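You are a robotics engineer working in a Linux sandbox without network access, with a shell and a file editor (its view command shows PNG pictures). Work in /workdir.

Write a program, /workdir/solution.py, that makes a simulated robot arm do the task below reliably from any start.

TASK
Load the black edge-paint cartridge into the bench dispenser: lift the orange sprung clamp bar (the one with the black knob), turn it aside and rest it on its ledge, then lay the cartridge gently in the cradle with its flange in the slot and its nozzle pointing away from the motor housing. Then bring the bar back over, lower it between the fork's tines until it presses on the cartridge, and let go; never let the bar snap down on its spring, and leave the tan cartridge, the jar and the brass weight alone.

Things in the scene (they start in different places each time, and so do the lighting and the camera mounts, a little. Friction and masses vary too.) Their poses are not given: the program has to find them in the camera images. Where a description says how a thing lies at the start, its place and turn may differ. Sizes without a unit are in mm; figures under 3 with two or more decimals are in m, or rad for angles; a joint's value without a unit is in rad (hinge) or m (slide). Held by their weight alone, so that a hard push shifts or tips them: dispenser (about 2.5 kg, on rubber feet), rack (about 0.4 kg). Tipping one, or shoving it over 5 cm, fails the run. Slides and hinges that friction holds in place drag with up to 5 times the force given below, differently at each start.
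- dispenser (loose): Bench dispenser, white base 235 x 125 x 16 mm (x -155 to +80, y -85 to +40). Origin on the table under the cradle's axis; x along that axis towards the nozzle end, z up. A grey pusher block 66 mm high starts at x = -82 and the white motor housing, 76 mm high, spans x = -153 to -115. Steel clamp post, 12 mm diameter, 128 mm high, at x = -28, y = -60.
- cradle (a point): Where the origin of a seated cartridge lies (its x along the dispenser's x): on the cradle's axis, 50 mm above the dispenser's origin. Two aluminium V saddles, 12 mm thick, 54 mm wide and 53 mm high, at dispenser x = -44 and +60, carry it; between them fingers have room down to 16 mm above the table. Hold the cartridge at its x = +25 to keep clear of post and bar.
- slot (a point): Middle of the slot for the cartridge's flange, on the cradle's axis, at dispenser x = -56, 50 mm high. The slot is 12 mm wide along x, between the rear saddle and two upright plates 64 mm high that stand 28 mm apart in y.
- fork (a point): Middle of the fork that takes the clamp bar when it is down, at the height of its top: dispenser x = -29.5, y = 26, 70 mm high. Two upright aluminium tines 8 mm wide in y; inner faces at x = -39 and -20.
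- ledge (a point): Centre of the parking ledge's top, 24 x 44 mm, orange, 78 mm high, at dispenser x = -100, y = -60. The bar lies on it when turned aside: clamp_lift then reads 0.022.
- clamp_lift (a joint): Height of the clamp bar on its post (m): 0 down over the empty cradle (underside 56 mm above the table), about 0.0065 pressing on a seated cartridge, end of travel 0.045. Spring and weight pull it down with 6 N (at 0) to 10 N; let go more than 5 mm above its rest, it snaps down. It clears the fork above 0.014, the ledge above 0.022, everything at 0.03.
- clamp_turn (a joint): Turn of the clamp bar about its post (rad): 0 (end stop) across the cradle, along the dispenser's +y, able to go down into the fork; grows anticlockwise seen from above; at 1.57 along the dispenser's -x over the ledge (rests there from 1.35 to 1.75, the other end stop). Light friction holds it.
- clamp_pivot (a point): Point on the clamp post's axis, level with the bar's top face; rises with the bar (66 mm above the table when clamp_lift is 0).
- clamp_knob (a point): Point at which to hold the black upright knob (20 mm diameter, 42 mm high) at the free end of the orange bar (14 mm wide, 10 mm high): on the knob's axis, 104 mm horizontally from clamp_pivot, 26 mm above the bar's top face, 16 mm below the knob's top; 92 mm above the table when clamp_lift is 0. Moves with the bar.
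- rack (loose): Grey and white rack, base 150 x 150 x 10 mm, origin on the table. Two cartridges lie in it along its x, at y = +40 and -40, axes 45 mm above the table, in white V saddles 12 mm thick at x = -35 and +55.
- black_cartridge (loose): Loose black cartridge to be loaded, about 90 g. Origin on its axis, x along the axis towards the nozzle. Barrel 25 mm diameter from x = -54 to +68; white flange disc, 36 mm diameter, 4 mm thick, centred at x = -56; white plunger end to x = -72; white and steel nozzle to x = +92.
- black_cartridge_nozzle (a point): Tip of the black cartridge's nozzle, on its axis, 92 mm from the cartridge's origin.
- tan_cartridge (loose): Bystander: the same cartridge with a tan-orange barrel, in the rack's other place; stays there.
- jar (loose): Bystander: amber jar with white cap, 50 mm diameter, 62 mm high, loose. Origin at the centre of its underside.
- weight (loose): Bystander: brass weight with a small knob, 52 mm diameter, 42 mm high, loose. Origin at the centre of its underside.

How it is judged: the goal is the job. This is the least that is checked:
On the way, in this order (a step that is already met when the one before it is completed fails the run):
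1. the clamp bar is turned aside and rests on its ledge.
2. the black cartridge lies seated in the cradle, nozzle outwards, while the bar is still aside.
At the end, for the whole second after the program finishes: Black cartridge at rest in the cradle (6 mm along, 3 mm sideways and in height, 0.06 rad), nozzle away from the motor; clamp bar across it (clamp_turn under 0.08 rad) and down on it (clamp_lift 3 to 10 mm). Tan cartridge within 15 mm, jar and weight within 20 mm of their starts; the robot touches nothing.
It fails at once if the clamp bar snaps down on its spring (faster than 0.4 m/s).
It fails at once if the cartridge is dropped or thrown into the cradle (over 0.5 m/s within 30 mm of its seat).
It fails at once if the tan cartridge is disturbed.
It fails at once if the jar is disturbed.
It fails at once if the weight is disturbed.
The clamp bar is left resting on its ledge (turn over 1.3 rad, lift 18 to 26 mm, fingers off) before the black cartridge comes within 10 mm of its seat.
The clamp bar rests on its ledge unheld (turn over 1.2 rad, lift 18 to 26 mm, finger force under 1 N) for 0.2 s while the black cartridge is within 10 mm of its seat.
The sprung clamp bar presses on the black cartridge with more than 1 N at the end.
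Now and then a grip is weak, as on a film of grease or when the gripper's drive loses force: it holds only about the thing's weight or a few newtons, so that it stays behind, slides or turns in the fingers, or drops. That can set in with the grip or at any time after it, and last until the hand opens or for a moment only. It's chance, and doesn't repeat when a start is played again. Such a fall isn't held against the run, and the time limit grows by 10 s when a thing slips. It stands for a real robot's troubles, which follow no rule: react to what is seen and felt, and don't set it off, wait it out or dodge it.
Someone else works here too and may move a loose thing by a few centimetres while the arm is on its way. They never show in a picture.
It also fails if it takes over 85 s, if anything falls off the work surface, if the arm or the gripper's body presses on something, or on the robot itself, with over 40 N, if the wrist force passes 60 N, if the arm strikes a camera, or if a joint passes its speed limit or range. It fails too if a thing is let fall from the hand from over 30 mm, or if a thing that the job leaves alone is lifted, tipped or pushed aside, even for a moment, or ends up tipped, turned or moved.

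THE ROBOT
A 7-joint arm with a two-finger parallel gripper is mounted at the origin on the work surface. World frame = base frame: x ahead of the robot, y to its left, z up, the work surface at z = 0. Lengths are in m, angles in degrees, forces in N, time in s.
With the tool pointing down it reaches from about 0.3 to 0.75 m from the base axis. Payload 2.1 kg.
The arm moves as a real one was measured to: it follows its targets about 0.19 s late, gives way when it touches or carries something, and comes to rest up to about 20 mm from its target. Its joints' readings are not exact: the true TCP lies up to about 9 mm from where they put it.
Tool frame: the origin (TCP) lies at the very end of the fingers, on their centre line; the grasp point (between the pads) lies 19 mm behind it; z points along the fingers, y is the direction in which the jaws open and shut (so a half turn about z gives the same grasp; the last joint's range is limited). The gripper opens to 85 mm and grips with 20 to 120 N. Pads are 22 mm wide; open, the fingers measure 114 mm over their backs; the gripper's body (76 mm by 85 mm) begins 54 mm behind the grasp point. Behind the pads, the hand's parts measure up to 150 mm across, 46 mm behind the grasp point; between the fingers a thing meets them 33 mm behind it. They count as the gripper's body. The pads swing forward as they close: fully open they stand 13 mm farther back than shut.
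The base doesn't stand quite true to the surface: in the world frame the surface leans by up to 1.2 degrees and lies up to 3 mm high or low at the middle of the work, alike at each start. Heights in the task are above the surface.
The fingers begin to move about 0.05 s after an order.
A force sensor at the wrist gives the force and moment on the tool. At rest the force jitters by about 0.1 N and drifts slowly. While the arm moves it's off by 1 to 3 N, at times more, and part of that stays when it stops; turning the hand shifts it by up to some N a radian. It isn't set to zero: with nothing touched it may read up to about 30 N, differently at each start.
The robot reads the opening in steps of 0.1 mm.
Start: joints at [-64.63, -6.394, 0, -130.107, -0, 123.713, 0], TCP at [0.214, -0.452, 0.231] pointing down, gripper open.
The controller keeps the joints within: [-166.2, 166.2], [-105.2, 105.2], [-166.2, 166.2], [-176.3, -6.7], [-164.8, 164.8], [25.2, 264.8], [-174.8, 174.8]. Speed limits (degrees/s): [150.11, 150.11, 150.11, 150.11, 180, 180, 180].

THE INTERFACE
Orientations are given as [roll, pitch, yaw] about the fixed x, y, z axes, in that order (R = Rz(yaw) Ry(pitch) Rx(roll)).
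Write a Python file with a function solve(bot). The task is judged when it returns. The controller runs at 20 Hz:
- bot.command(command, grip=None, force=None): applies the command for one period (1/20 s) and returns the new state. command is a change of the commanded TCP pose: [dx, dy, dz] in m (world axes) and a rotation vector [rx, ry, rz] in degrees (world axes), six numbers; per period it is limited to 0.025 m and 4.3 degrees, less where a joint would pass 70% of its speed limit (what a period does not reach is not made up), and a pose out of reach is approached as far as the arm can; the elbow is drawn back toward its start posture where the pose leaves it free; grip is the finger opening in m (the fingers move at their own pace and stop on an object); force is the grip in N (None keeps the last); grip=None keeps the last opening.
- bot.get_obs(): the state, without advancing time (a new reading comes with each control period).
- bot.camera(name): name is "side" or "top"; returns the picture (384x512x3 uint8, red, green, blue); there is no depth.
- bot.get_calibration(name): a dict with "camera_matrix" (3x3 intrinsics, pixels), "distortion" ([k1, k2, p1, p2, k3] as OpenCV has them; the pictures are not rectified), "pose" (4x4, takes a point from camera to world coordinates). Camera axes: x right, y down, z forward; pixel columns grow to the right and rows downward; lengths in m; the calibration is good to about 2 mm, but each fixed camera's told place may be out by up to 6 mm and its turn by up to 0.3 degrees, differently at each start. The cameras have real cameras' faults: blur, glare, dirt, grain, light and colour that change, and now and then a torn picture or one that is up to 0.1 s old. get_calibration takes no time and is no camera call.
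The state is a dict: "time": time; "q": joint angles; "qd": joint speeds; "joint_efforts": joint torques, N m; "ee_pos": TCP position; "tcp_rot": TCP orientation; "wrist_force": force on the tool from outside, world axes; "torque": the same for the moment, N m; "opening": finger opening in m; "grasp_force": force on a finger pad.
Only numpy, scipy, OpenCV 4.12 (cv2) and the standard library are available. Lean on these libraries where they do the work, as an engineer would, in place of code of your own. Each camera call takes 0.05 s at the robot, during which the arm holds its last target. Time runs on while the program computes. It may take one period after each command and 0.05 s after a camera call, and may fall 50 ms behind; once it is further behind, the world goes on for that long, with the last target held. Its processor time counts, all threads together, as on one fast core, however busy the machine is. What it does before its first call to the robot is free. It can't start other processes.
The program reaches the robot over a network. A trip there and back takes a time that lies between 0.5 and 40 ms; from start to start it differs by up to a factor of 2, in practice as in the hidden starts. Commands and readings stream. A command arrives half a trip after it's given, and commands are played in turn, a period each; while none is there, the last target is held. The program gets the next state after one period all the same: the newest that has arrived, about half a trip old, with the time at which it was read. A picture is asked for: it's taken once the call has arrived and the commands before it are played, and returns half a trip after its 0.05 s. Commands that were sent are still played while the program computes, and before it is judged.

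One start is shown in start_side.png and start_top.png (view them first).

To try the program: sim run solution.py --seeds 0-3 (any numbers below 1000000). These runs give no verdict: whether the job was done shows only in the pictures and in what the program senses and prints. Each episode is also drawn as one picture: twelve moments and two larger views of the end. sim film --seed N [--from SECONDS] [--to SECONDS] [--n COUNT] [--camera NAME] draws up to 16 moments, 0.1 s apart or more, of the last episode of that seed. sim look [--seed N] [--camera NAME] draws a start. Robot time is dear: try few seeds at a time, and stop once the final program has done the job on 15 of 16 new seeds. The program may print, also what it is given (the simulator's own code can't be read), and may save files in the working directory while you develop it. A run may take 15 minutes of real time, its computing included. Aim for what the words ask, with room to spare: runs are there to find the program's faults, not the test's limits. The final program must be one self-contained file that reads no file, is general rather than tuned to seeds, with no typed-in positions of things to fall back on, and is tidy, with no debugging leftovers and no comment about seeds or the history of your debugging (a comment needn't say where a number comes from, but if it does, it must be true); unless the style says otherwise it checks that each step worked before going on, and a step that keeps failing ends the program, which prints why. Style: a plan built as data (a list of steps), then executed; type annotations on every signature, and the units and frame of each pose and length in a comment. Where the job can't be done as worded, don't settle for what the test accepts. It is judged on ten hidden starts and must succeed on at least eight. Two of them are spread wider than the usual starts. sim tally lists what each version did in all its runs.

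View /workdir/start_side.png

View /workdir/start_top.png

```bash
cd /workdir; ls -la; sim --help; nproc; python3 -V; python3 -c "import matplotlib"
```

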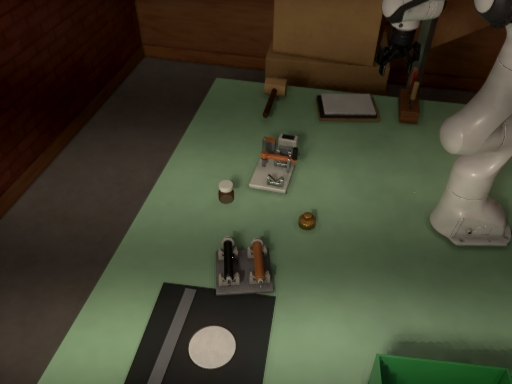

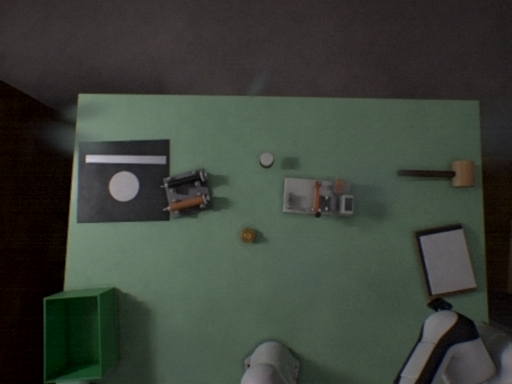

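```text
total 412
drwxr-xr-x  3 agent agent   4096 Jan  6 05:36 .
drwxr-xr-x 23 root  root    4096 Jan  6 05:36 ..
drwxr-xr-x  2 agent agent   4096 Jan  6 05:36 pics
-rw-r--r--  1 agent agent 189385 Jan  1  1970 start_side.png
-rw-r--r--  1 agent agent 216987 Jan  1  1970 start_top.png
usage: sim [-h] {run,look,film,tally} ...

positional arguments:
  {run,look,film,tally}

options:
  -h, --help            show this help message and exit
4
Python 3.13.15
Traceback (most recent call last):
  File "<string>", line 1, in <module>
    import matplotlib
ModuleNotFoundError: No module named 'matplotlib'
```

```bash
cd /workdir; for c in run look film tally; do sim $c --help; done; ls pics; python3 -c "
import cv2,numpy as np
a=cv2.imread('start_side.png');b=cv2.imread('start_top.png')
f=lambda i:cv2.resize(i,None,fx=6,fy=6,interpolation=cv2.INTER_CUBIC)
cv2.imwrite('z1.png',f(a[120:305,190:340]));cv2.imwrite('z2.png',f(b[140:255,150:370]))"
```

View /workdir/z1.png

View /workdir/z2.png

```text
usage: sim run [-h] [--seeds SEEDS] [--film] program

positional arguments:
  program

options:
  -h, --help     show this help message and exit
  --seeds SEEDS
  --film
usage: sim look [-h] [--seed SEED] [--camera CAMERA]

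options:
  -h, --help       show this help message and exit
  --seed SEED
  --camera CAMERA
usage: sim film [-h] [--seed SEED] [--from START] [--to STOP] [--n N]
                [--camera CAMERA]

options:
  -h, --help       show this help message and exit
  --seed SEED
  --from START
  --to STOP
  --n N
  --camera CAMERA
usage: sim tally [-h] [program]

positional arguments:
  program

options:
  -h, --help  show this help message and exit
```

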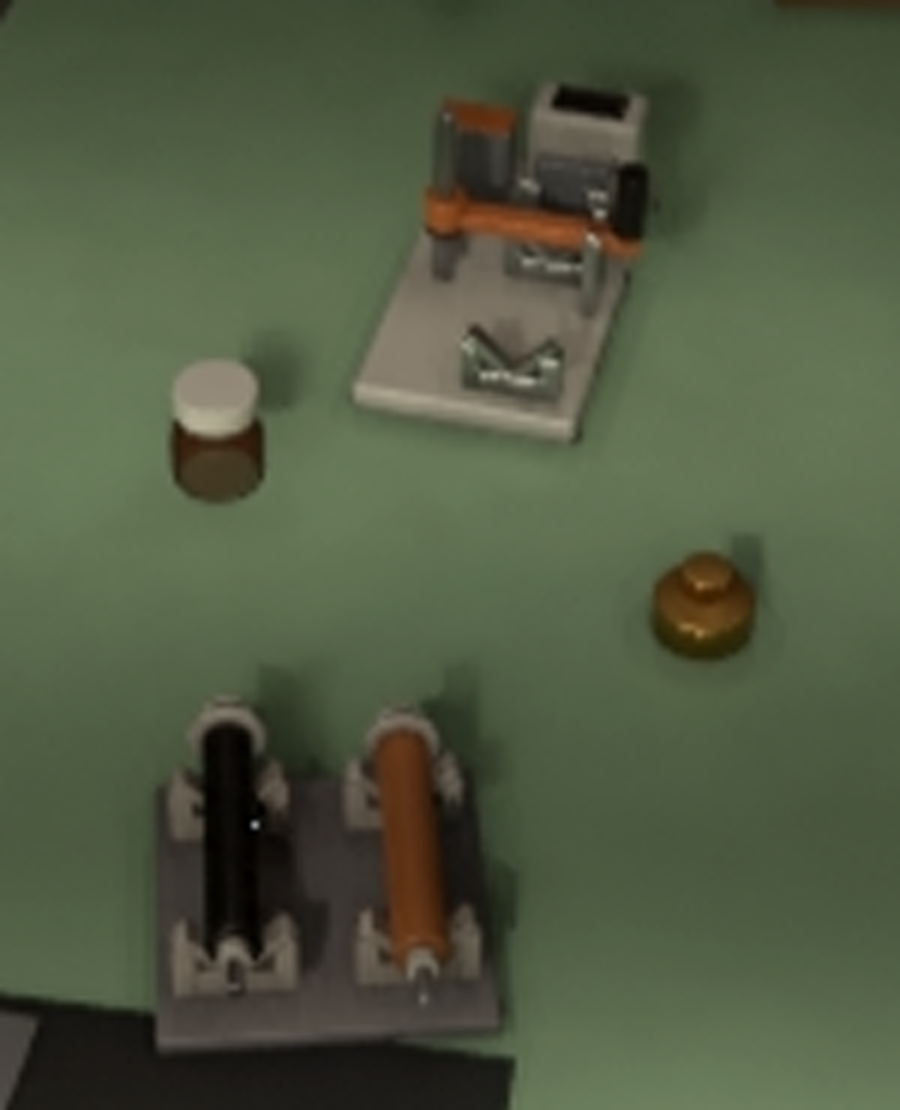

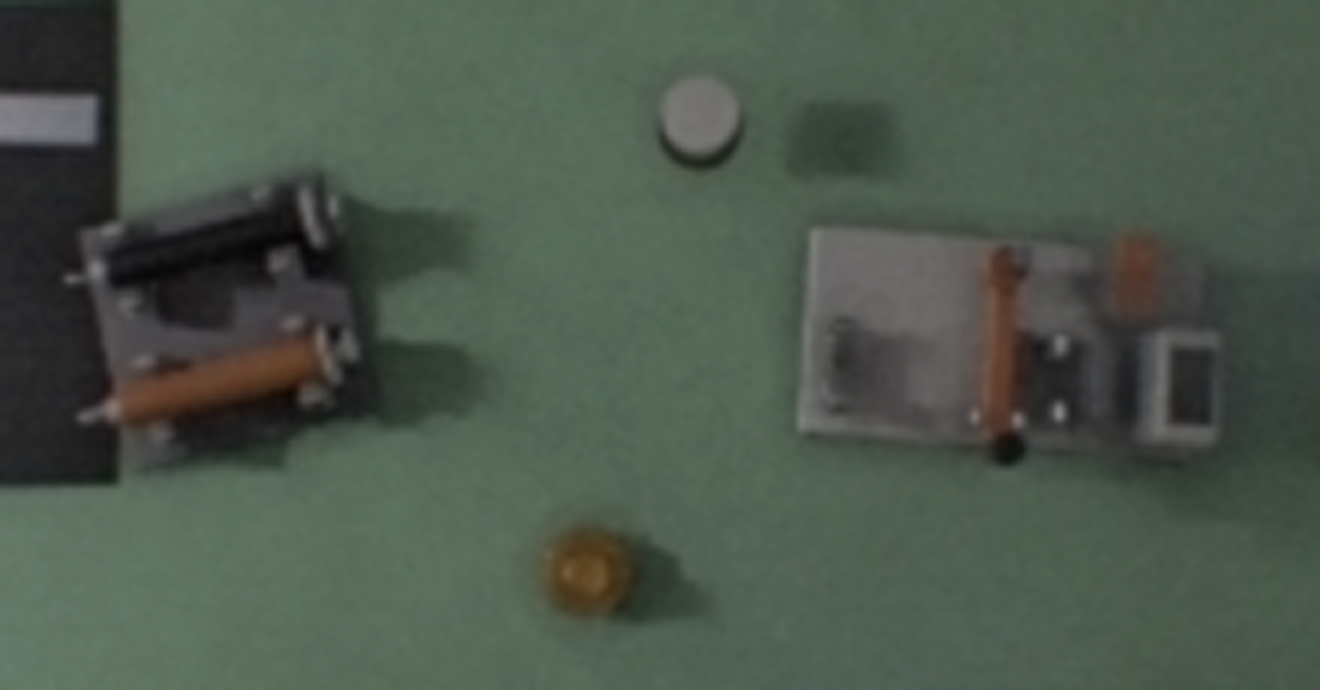

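```bash
cd /workdir; mkdir -p data; cat > cap.py <<'E'
import numpy as np, pickle, time, glob
def solve(bot):
    d={'obs':bot.get_obs()}
    for c in('side','top'):
        d[c+'_cal']=bot.get_calibration(c)
        d[c]=[bot.camera(c) for _ in range(4)]
    n=len(glob.glob('data/cap*.pkl'))
    import os
    pickle.dump(d,open(f'data/cap_{time.time():.3f}.pkl','wb'))
    print(d['obs'],d['side_cal'],d['top_cal'],bot.get_obs()['time'])
E
time sim run cap.py --seeds 0-1; ls data pics; sim look --seed 2; sim tally
```

```text
seed 0: ran (1.87 s)
  peaks (forces smoothed over 0.04 s; joint_speed as a share of its limit): {'wrist_N': 0.08, 'joint_speed': 0.0}
  printed:
    {'time': 0.0, 'q': array([-6.46306236e+01, -6.00013606e+00,  2.29146024e-03, -1.30066444e+02,
           -5.22165767e-04,  1.23715723e+02,  1.87541492e-03]), 'qd': array([-0.12082763, -0.03470557, -0.09797983, -0.00528806,  0.05327965,
            0.18050266,  0.01417305]), 'joint_efforts': array([ -0.29158273, -27.81999204,  -0.42412283,  23.41248694,
             0.66144824,   2.55964582,  -0.06059175]), 'ee_pos': array([ 0.21407643, -0.45142508,  0.22820323]), 'tcp_rot': array([179.99931643,   0.35058526, -64.62993181]), 'wrist_force': array([  3.37147448,   6.41883091, -10.74764105]), 'torque': array([ 0.19187519, -0.01179031,  0.04998313]), 'grasp_force': 0.0, 'opening': 0.08537600000000001} {'camera_matrix': array([[480.4 ,   0.  , 265.58],
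           [  0.  , 480.4 , 195.02],
           [  0.  ,   0.  ,   1.  ]]), 'distortion': array([0.0734, 0.    , 0.    , 0.    , 0.    ]), 'pose': array([[-0.97877812, -0.12315458,  0.16378746,  0.33937142],
           [-0.20449955,  0.63835854, -0.74207702,  1.12572551],
           [-0.01316494, -0.75982322, -0.64999643,  1.01451255],
           [ 0.        ,  0.        ,  0.        ,  1.        ]])} {'camera_matrix': array([[338.336,   0.   , 255.5  ],
           [  0.   , 338.336, 191.5  ],
           [  0.   ,   0.   ,   1.   ]]), 'distortion': array([-0.05,  0.06,  0.  ,  0.  ,  0.  ]), 'pose': array([[ 0.01108685, -0.99287852,  0.11861421,  0.43694537],
           [-0.99991768, -0.0102422 ,  0.00772822,  0.04688605],
           [-0.00645832, -0.11869013, -0.99291034,  1.2267382 ],
           [ 0.        ,  0.        ,  0.        ,  1.        ]])} 0.5583
seed 1: ran (1.92 s)
  peaks (forces smoothed over 0.04 s; joint_speed as a share of its limit): {'wrist_N': 0.08, 'joint_speed': 0.0}
  printed:
    {'time': 0.0, 'q': array([-6.46294166e+01, -5.99902989e+00,  6.08164500e-04, -1.30067646e+02,
           -1.81197633e-04,  1.23718915e+02, -5.10346986e-04]), 'qd': array([-0.10415553,  0.00763558,  0.11954001,  0.09334323,  0.06759108,
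            0.09396148,  0.04683672]), 'joint_efforts': array([ -0.29081043, -27.81424539,  -0.42136021,  23.41932769,
             0.66656728,   2.56185293,  -0.06068172]), 'ee_pos': array([ 0.21407603, -0.45143043,  0.22818895]), 'tcp_rot': array([179.99978945,   0.34970028, -64.62820123]), 'wrist_force': array([ 0.93897791, -6.16285296, -2.7726008 ]), 'torque': array([ 0.01821703, -0.01148908,  0.00396863]), 'grasp_force': 0.0, 'opening': 0.08537600000000001} {'camera_matrix': array([[480.4 ,   0.  , 265.58],
           [  0.  , 480.4 , 195.02],
           [  0.  ,   0.  ,   1.  ]]), 'distortion': array([0.0734, 0.    , 0.    , 0.    , 0.    ]), 'pose': array([[-0.98399702, -0.1064528 ,  0.14289038,  0.35588558],
           [-0.17781668,  0.63818114, -0.74907013,  1.12318587],
           [-0.01144933, -0.76249107, -0.64689743,  1.01046347],
           [ 0.        ,  0.        ,  0.        ,  1.        ]])} {'camera_matrix': array([[338.336,   0.   , 255.5  ],
           [  0.   , 338.336, 191.5  ],
           [  0.   ,   0.   ,   1.   ]]), 'distortion': array([-0.05,  0.06,  0.  ,  0.  ,  0.  ]), 'pose': array([[ 0.01406476, -0.99238793,  0.1223453 ,  0.43646277],
           [-0.9997092 , -0.01635341, -0.01772244,  0.0676741 ],
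           [ 0.01958829, -0.12206046, -0.99232935,  1.20874973],
           [ 0.        ,  0.        ,  0.        ,  1.        ]])} 0.6167
2 run
data:
cap_1799213820.054.pkl
cap_1799213820.303.pkl

pics:
picture: /workdir/pics/look_1.png
version 1, cap.py: 2 runs, on seeds 0-1; peak wrist force 0 N, highest fall 0 mm, largest shift of a thing to be left alone 0 mm
The program as it stands hasn't run.

real	0m4.697s
user	0m0.021s
sys	0m0.005s
```

```bash
cd /workdir; for s in 3 4 5 6 7 8 9 10 11 12 13; do sim look --seed $s --camera top; done; ls pics; python3 -c "
import cv2
for i in (1,2): print(cv2.imread(f'pics/look_{i}.png').shape)"
```

View /workdir/pics/look_1.png

```text
picture: /workdir/pics/look_2.png
picture: /workdir/pics/look_3.png
picture: /workdir/pics/look_4.png
picture: /workdir/pics/look_5.png
picture: /workdir/pics/look_6.png
picture: /workdir/pics/look_7.png
picture: /workdir/pics/look_8.png
picture: /workdir/pics/look_9.png
picture: /workdir/pics/look_10.png
picture: /workdir/pics/look_11.png
picture: /workdir/pics/look_12.png
look_1.png
look_10.png
look_11.png
look_12.png
look_2.png
look_3.png
look_4.png
look_5.png
look_6.png
look_7.png
look_8.png
look_9.png
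(384, 512, 3)
(384, 512, 3)
```

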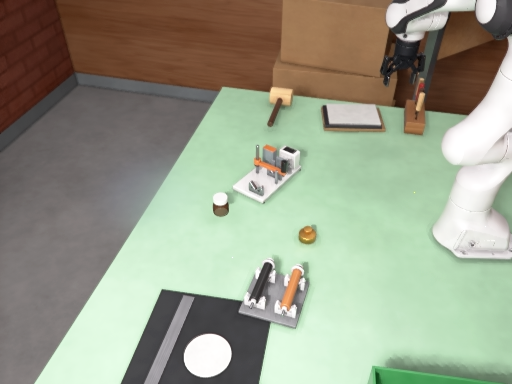

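```bash
cd /workdir; python3 -c "
import cv2,numpy as np
I=[cv2.imread(f'pics/look_{i}.png')[80:330,70:450] for i in range(2,13)]+[cv2.imread('start_top.png')[80:330,70:450]]
cv2.imwrite('z1.png',np.vstack([np.hstack(I[i:i+4]) for i in (0,4,8)]))"
```

View /workdir/z1.png

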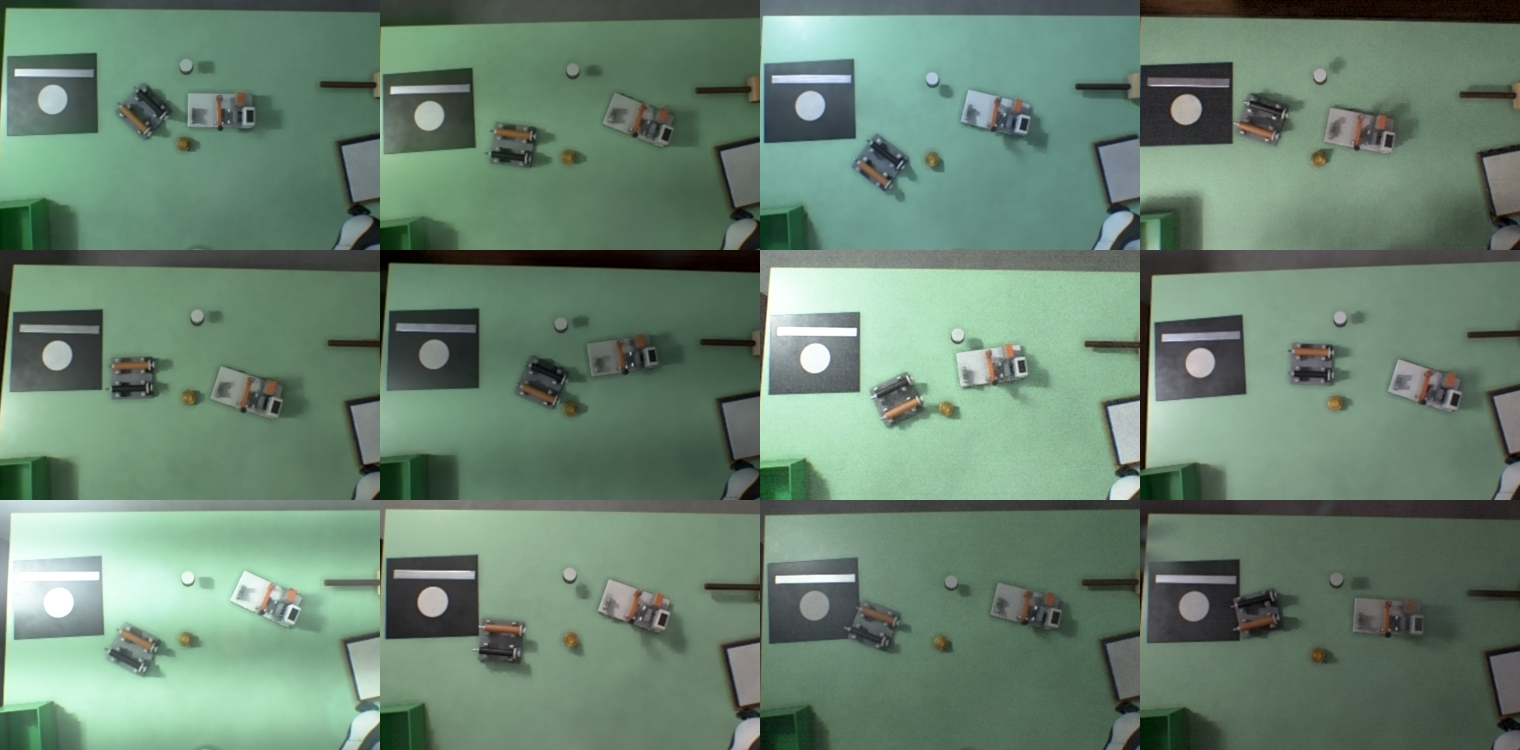

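```bash
cd /workdir; cat > ch.py <<'E'
import numpy as np, pickle, time
from scipy.spatial.transform import Rotation as R
def solve(bot):
    d={'obs':bot.get_obs(),'log':[],'pics':[]}
    for c in('side','top'):
        d[c+'_cal']=bot.get_calibration(c)
        d[c]=[bot.camera(c) for _ in range(3)]
    T=np.array([.214,-.452,.231,-64.63])
    def go(p,dur,hold,grip=None,pic=False):
        nonlocal T
        a=T.copy();n=int(dur*20);p=np.array(p,float)
        for i in range(n+int(hold*20)):
            s=min(1,(i+1)/n); s=s*s*(3-2*s) if dur<2.9 else s
            t=a+(p-a)*s; e=t-T;T=t
            o=bot.command([*e[:3],0,0,e[3]],grip=grip); d['log'].append((T.copy(),o))
        if pic: d['pics'].append((o,bot.camera('side'),bot.camera('top')))
    go([.5,-.15,.22,0],1.5,1,.05,True)
    go([.5,-.15,.17,0],.6,1)
    go([.53,-.15,.17,0],3,.3)
    go([.50,-.15,.17,0],3,.3)
    go([.50,-.12,.17,0],3,.3)
    go([.50,-.12,.20,0],3,.3)
    go([.50,-.12,.17,0],3,.3)
    go([.50,-.12,.17,90],1.5,1,0.0,True)
    go([.50,.25,.17,0],1.5,1,0.05,True)
    pickle.dump(d,open(f'data/ch_{time.time():.3f}.pkl','wb'))
E
sim run ch.py --seeds 2; sim run cap.py --seeds 3-12 | grep seed
cat > plot.py <<'E'
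import numpy as np, cv2
def plot(t,panels,fn,W=1500,H=190,marks=()):
    im=np.full((H*len(panels),W,3),255,np.uint8);C=[(0,0,220),(0,150,0),(220,0,0),(0,0,0),(200,0,200),(0,160,200)]
    X=lambda x:(60+(np.asarray(x)-t[0])/(t[-1]-t[0])*(W-70)).astype(int)
    for k,(n,y) in enumerate(panels):
        y=np.asarray(y).reshape(len(t),-1);lo,hi=y.min(),y.max()+1e-9
        Y=lambda v:(k*H+H-12-(np.asarray(v)-lo)/(hi-lo)*(H-24)).astype(int)
        st=10**np.floor(np.log10((hi-lo)/2.5));st*=1 if (hi-lo)/st<8 else 2 if (hi-lo)/st<14 else 5
        for v in np.arange(np.ceil(lo/st)*st,hi,st):
            cv2.line(im,(60,int(Y(v))),(W,int(Y(v))),(225,)*3);cv2.putText(im,f'{v:.4g}',(2,int(Y(v))+4),0,.4,(0,0,0))
        for x in np.arange(np.ceil(t[0]),t[-1],1 if t[-1]-t[0]<40 else 2):
            cv2.line(im,(int(X(x)),k*H),(int(X(x)),k*H+H),(225,)*3);cv2.putText(im,f'{x:.0f}',(int(X(x)),k*H+H-1),0,.35,(0,0,0))
        for j in range(y.shape[1]): cv2.polylines(im,[np.c_[X(t),Y(y[:,j])].astype(np.int32)],False,C[j%6],1,16)
        cv2.putText(im,n,(70,k*H+14),0,.5,(0,0,0));cv2.line(im,(0,k*H),(W,k*H),(0,0,0))
    cv2.imwrite(fn,im)
E
python3 -c "
import pickle,glob,numpy as np,cv2
from plot import plot
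d=pickle.load(open(sorted(glob.glob('data/ch*'))[-1],'rb'));L=d['log']
g=lambda k:np.array([o[k] for _,o in L]);T=np.array([t for t,_ in L]);r=g('tcp_rot');r[:,0]=r[:,0]%360-180;r[:,2]-=T[:,3]
P=g('ee_pos')
plot(g('time'),[('err',np.clip((P-T[:,:3])*1e3,-25,25)),('pos',np.clip((P-[.5,-.15,.17])*1e3,-20,50)),('rot',np.clip(r,-5,5)),('F',g('wrist_force')-g('wrist_force')[0]),('M',g('torque')-g('torque')[0]),('op',g('opening'))],'z1.png')
cv2.imwrite('z2.png',np.vstack([np.hstack([p[k][...,::-1] for p in d['pics']]) for k in(1,2)]))"
```

View /workdir/z1.png

View /workdir/z2.png

```text
seed 2: ran (27.84 s)
  peaks (forces smoothed over 0.04 s; joint_speed as a share of its limit): {'wrist_N': 1.5, 'joint_speed': 0.7}; upsets: ['dispenser was moved 19 mm at 6.9 s']
seed 2 drawn, picture: /workdir/pics/film_3_2.png
1 run
seed 3: ran (1.86 s)
seed 4: ran (1.87 s)
seed 5: ran (1.9 s)
seed 6: ran (1.92 s)
seed 7: ran (1.88 s)
seed 8: ran (1.82 s)
seed 9: ran (1.87 s)
seed 10: ran (1.82 s)
seed 11: ran (1.86 s)
seed 12: ran (1.91 s)
```

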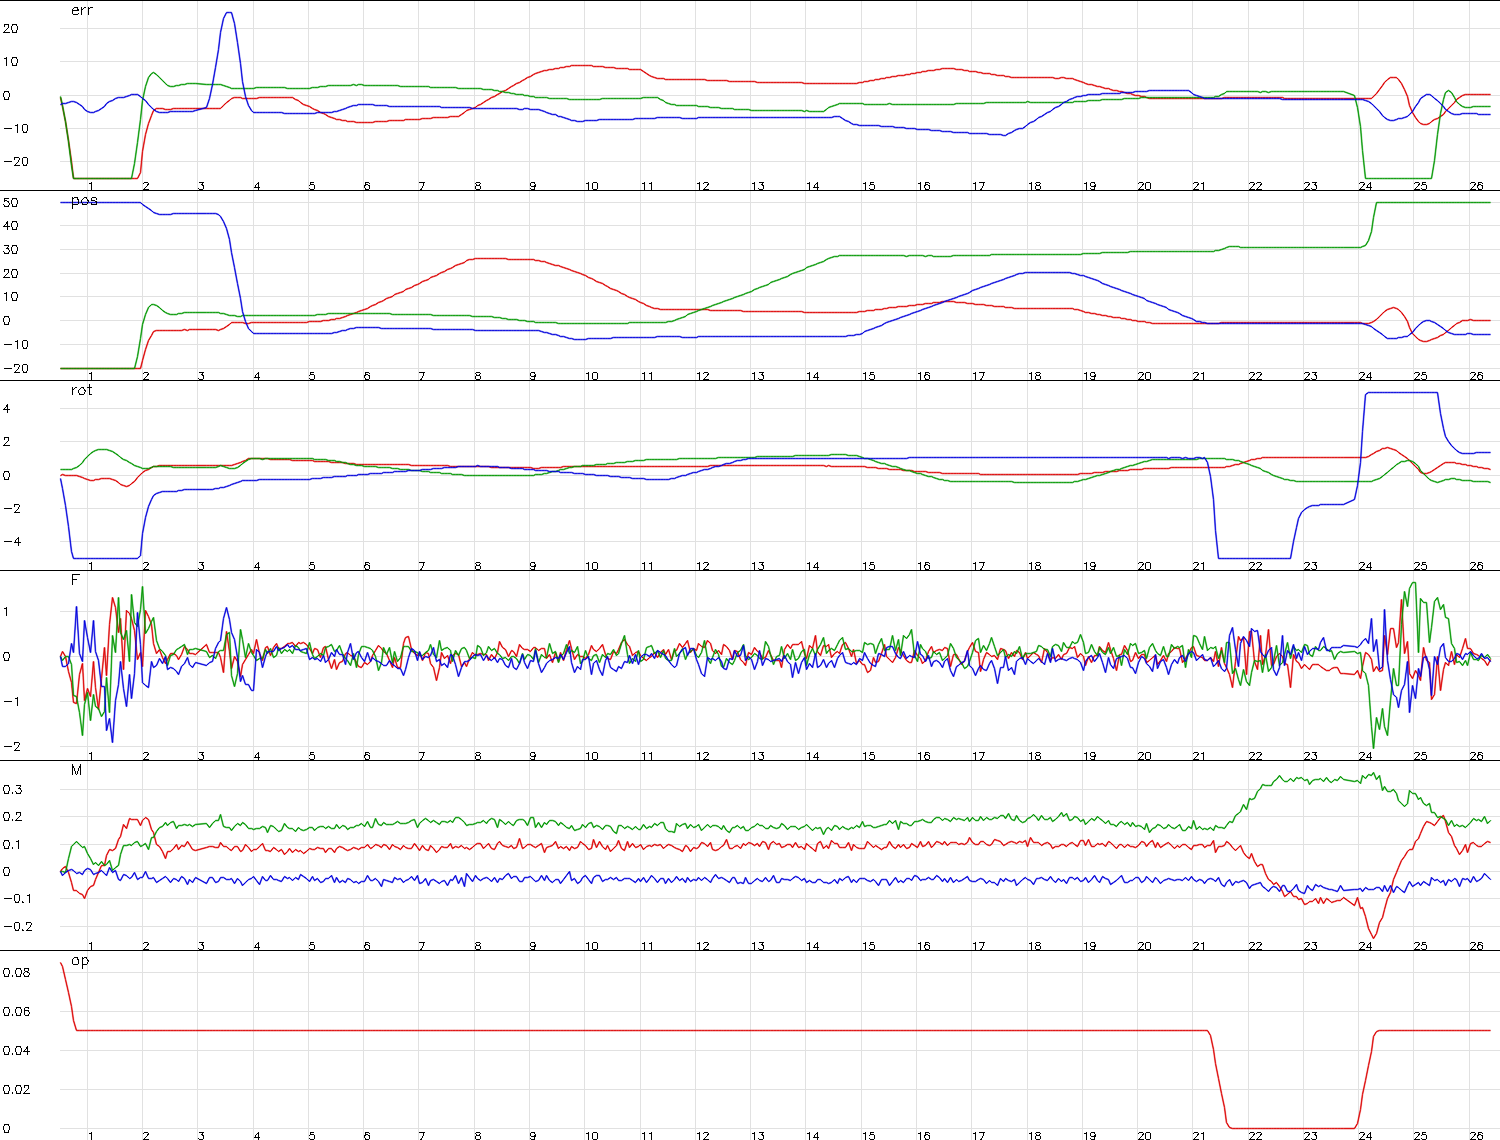

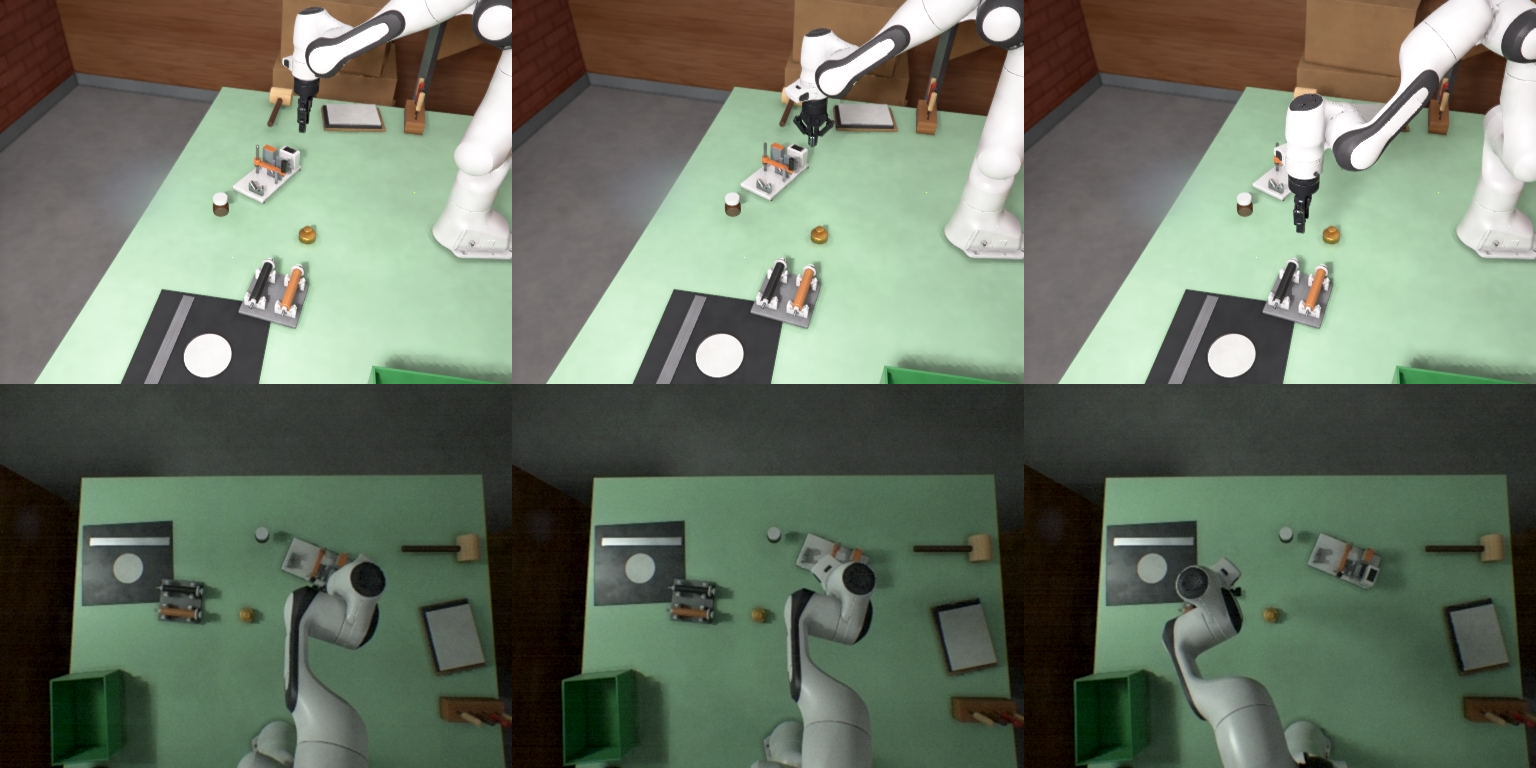

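```bash
cd /workdir; cat > kin.py <<'E'
import numpy as np
from scipy.spatial.transform import Rotation as R
DH=[(0,.333,0),(0,0,-90),(0,.316,90),(.0825,0,90),(-.0825,.384,-90),(0,0,90),(.088,0,90)]
def fk(q,L=0.27):
    T=np.eye(4);Z=[];O=[]
    for (a,d,al),t in zip(DH,q):
        al=np.radians(al);ca,sa,c,s=np.cos(al),np.sin(al),np.cos(t),np.sin(t)
        T=T@np.array([[c,-s,0,a],[s*ca,c*ca,-sa,-d*sa],[s*sa,c*sa,ca,d*ca],[0,0,0,1]]);Z.append(T[:3,2]);O.append(T[:3,3])
    p=T[:3,3]+L*T[:3,2];Z=np.array(Z)
    return p,T[:3,:3],np.vstack([np.cross(Z,p-np.array(O)).T,Z.T])
E
python3 -c "
import pickle,glob,numpy as np,cv2
from plot import plot
from kin import *
d=pickle.load(open(sorted(glob.glob('data/ch*'))[-1],'rb'));L=d['log']
g=lambda k:np.array([o[k] for _,o in L]);T=np.array([t for t,_ in L])
Q=np.radians(g('q'));P=g('ee_pos')
for i in(0,100,400,500):
  p,r,J=fk(Q[i],0);print(r.T@(P[i]-p),(R.from_matrix(r).inv()*R.from_euler('xyz',g('tcp_rot')[i],degrees=True)).as_rotvec(degrees=True),g('q')[i].round(1))
Lt=(r.T@(P[i]-p))[2]
E=[]
for i in range(len(T)):
  p,r,J=fk(Q[i],Lt);e=np.r_[T[i,:3]-P[i],(R.from_euler('xyz',[180,0,T[i,3]],degrees=True)*R.from_euler('xyz',g('tcp_rot')[i],degrees=True).inv()).as_rotvec()]
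  E.append(np.degrees(np.linalg.pinv(J)@e))
E=np.array(E);t=g('time');print(np.diff(t)[:30])
plot(t,[(f'j{j+1} err, qd*.2',np.clip(np.c_[E[:,j],g('qd')[:,j]*.2],-2.5,2.5)) for j in range(7)],'z1.png',H=160)
"
```

View /workdir/z1.png

```text
[ 3.39051813e-17 -8.32203488e-16  2.80400000e-01] [ 1.13580589e-13 -1.55921724e-14 -1.30713537e-14] [ -64.6   -6.     0.  -130.1   -0.   123.7   -0. ]
[ 2.63671870e-16 -5.88375899e-16  2.80400000e-01] [9.25137825e-14 3.34974489e-14 8.43281832e-15] [ -22.5    3.1    6.1 -129.1    0.2  131.2  -16.6]
[ 1.39472162e-16 -7.11992046e-16  2.80400000e-01] [ 1.20519417e-13 -1.24069587e-14  8.97404064e-15] [ -14.6    0.9    0.9 -130.4    0.2  130.3  -14.8]
[-3.39824695e-16 -5.38715787e-16  2.80400000e-01] [ 8.10505657e-14 -5.69098761e-14  2.17954576e-14] [  11.6    7.9   14.8 -123.7   -2.   131.8   26.3]
[0.05 0.05 0.05 0.05 0.05 0.05 0.05 0.05 0.05 0.05 0.05 0.05 0.05 0.05
 0.05 0.05 0.05 0.05 0.05 0.05 0.05 0.05 0.05 0.05 0.05 0.05 0.05 0.05
 0.05 0.05]
```

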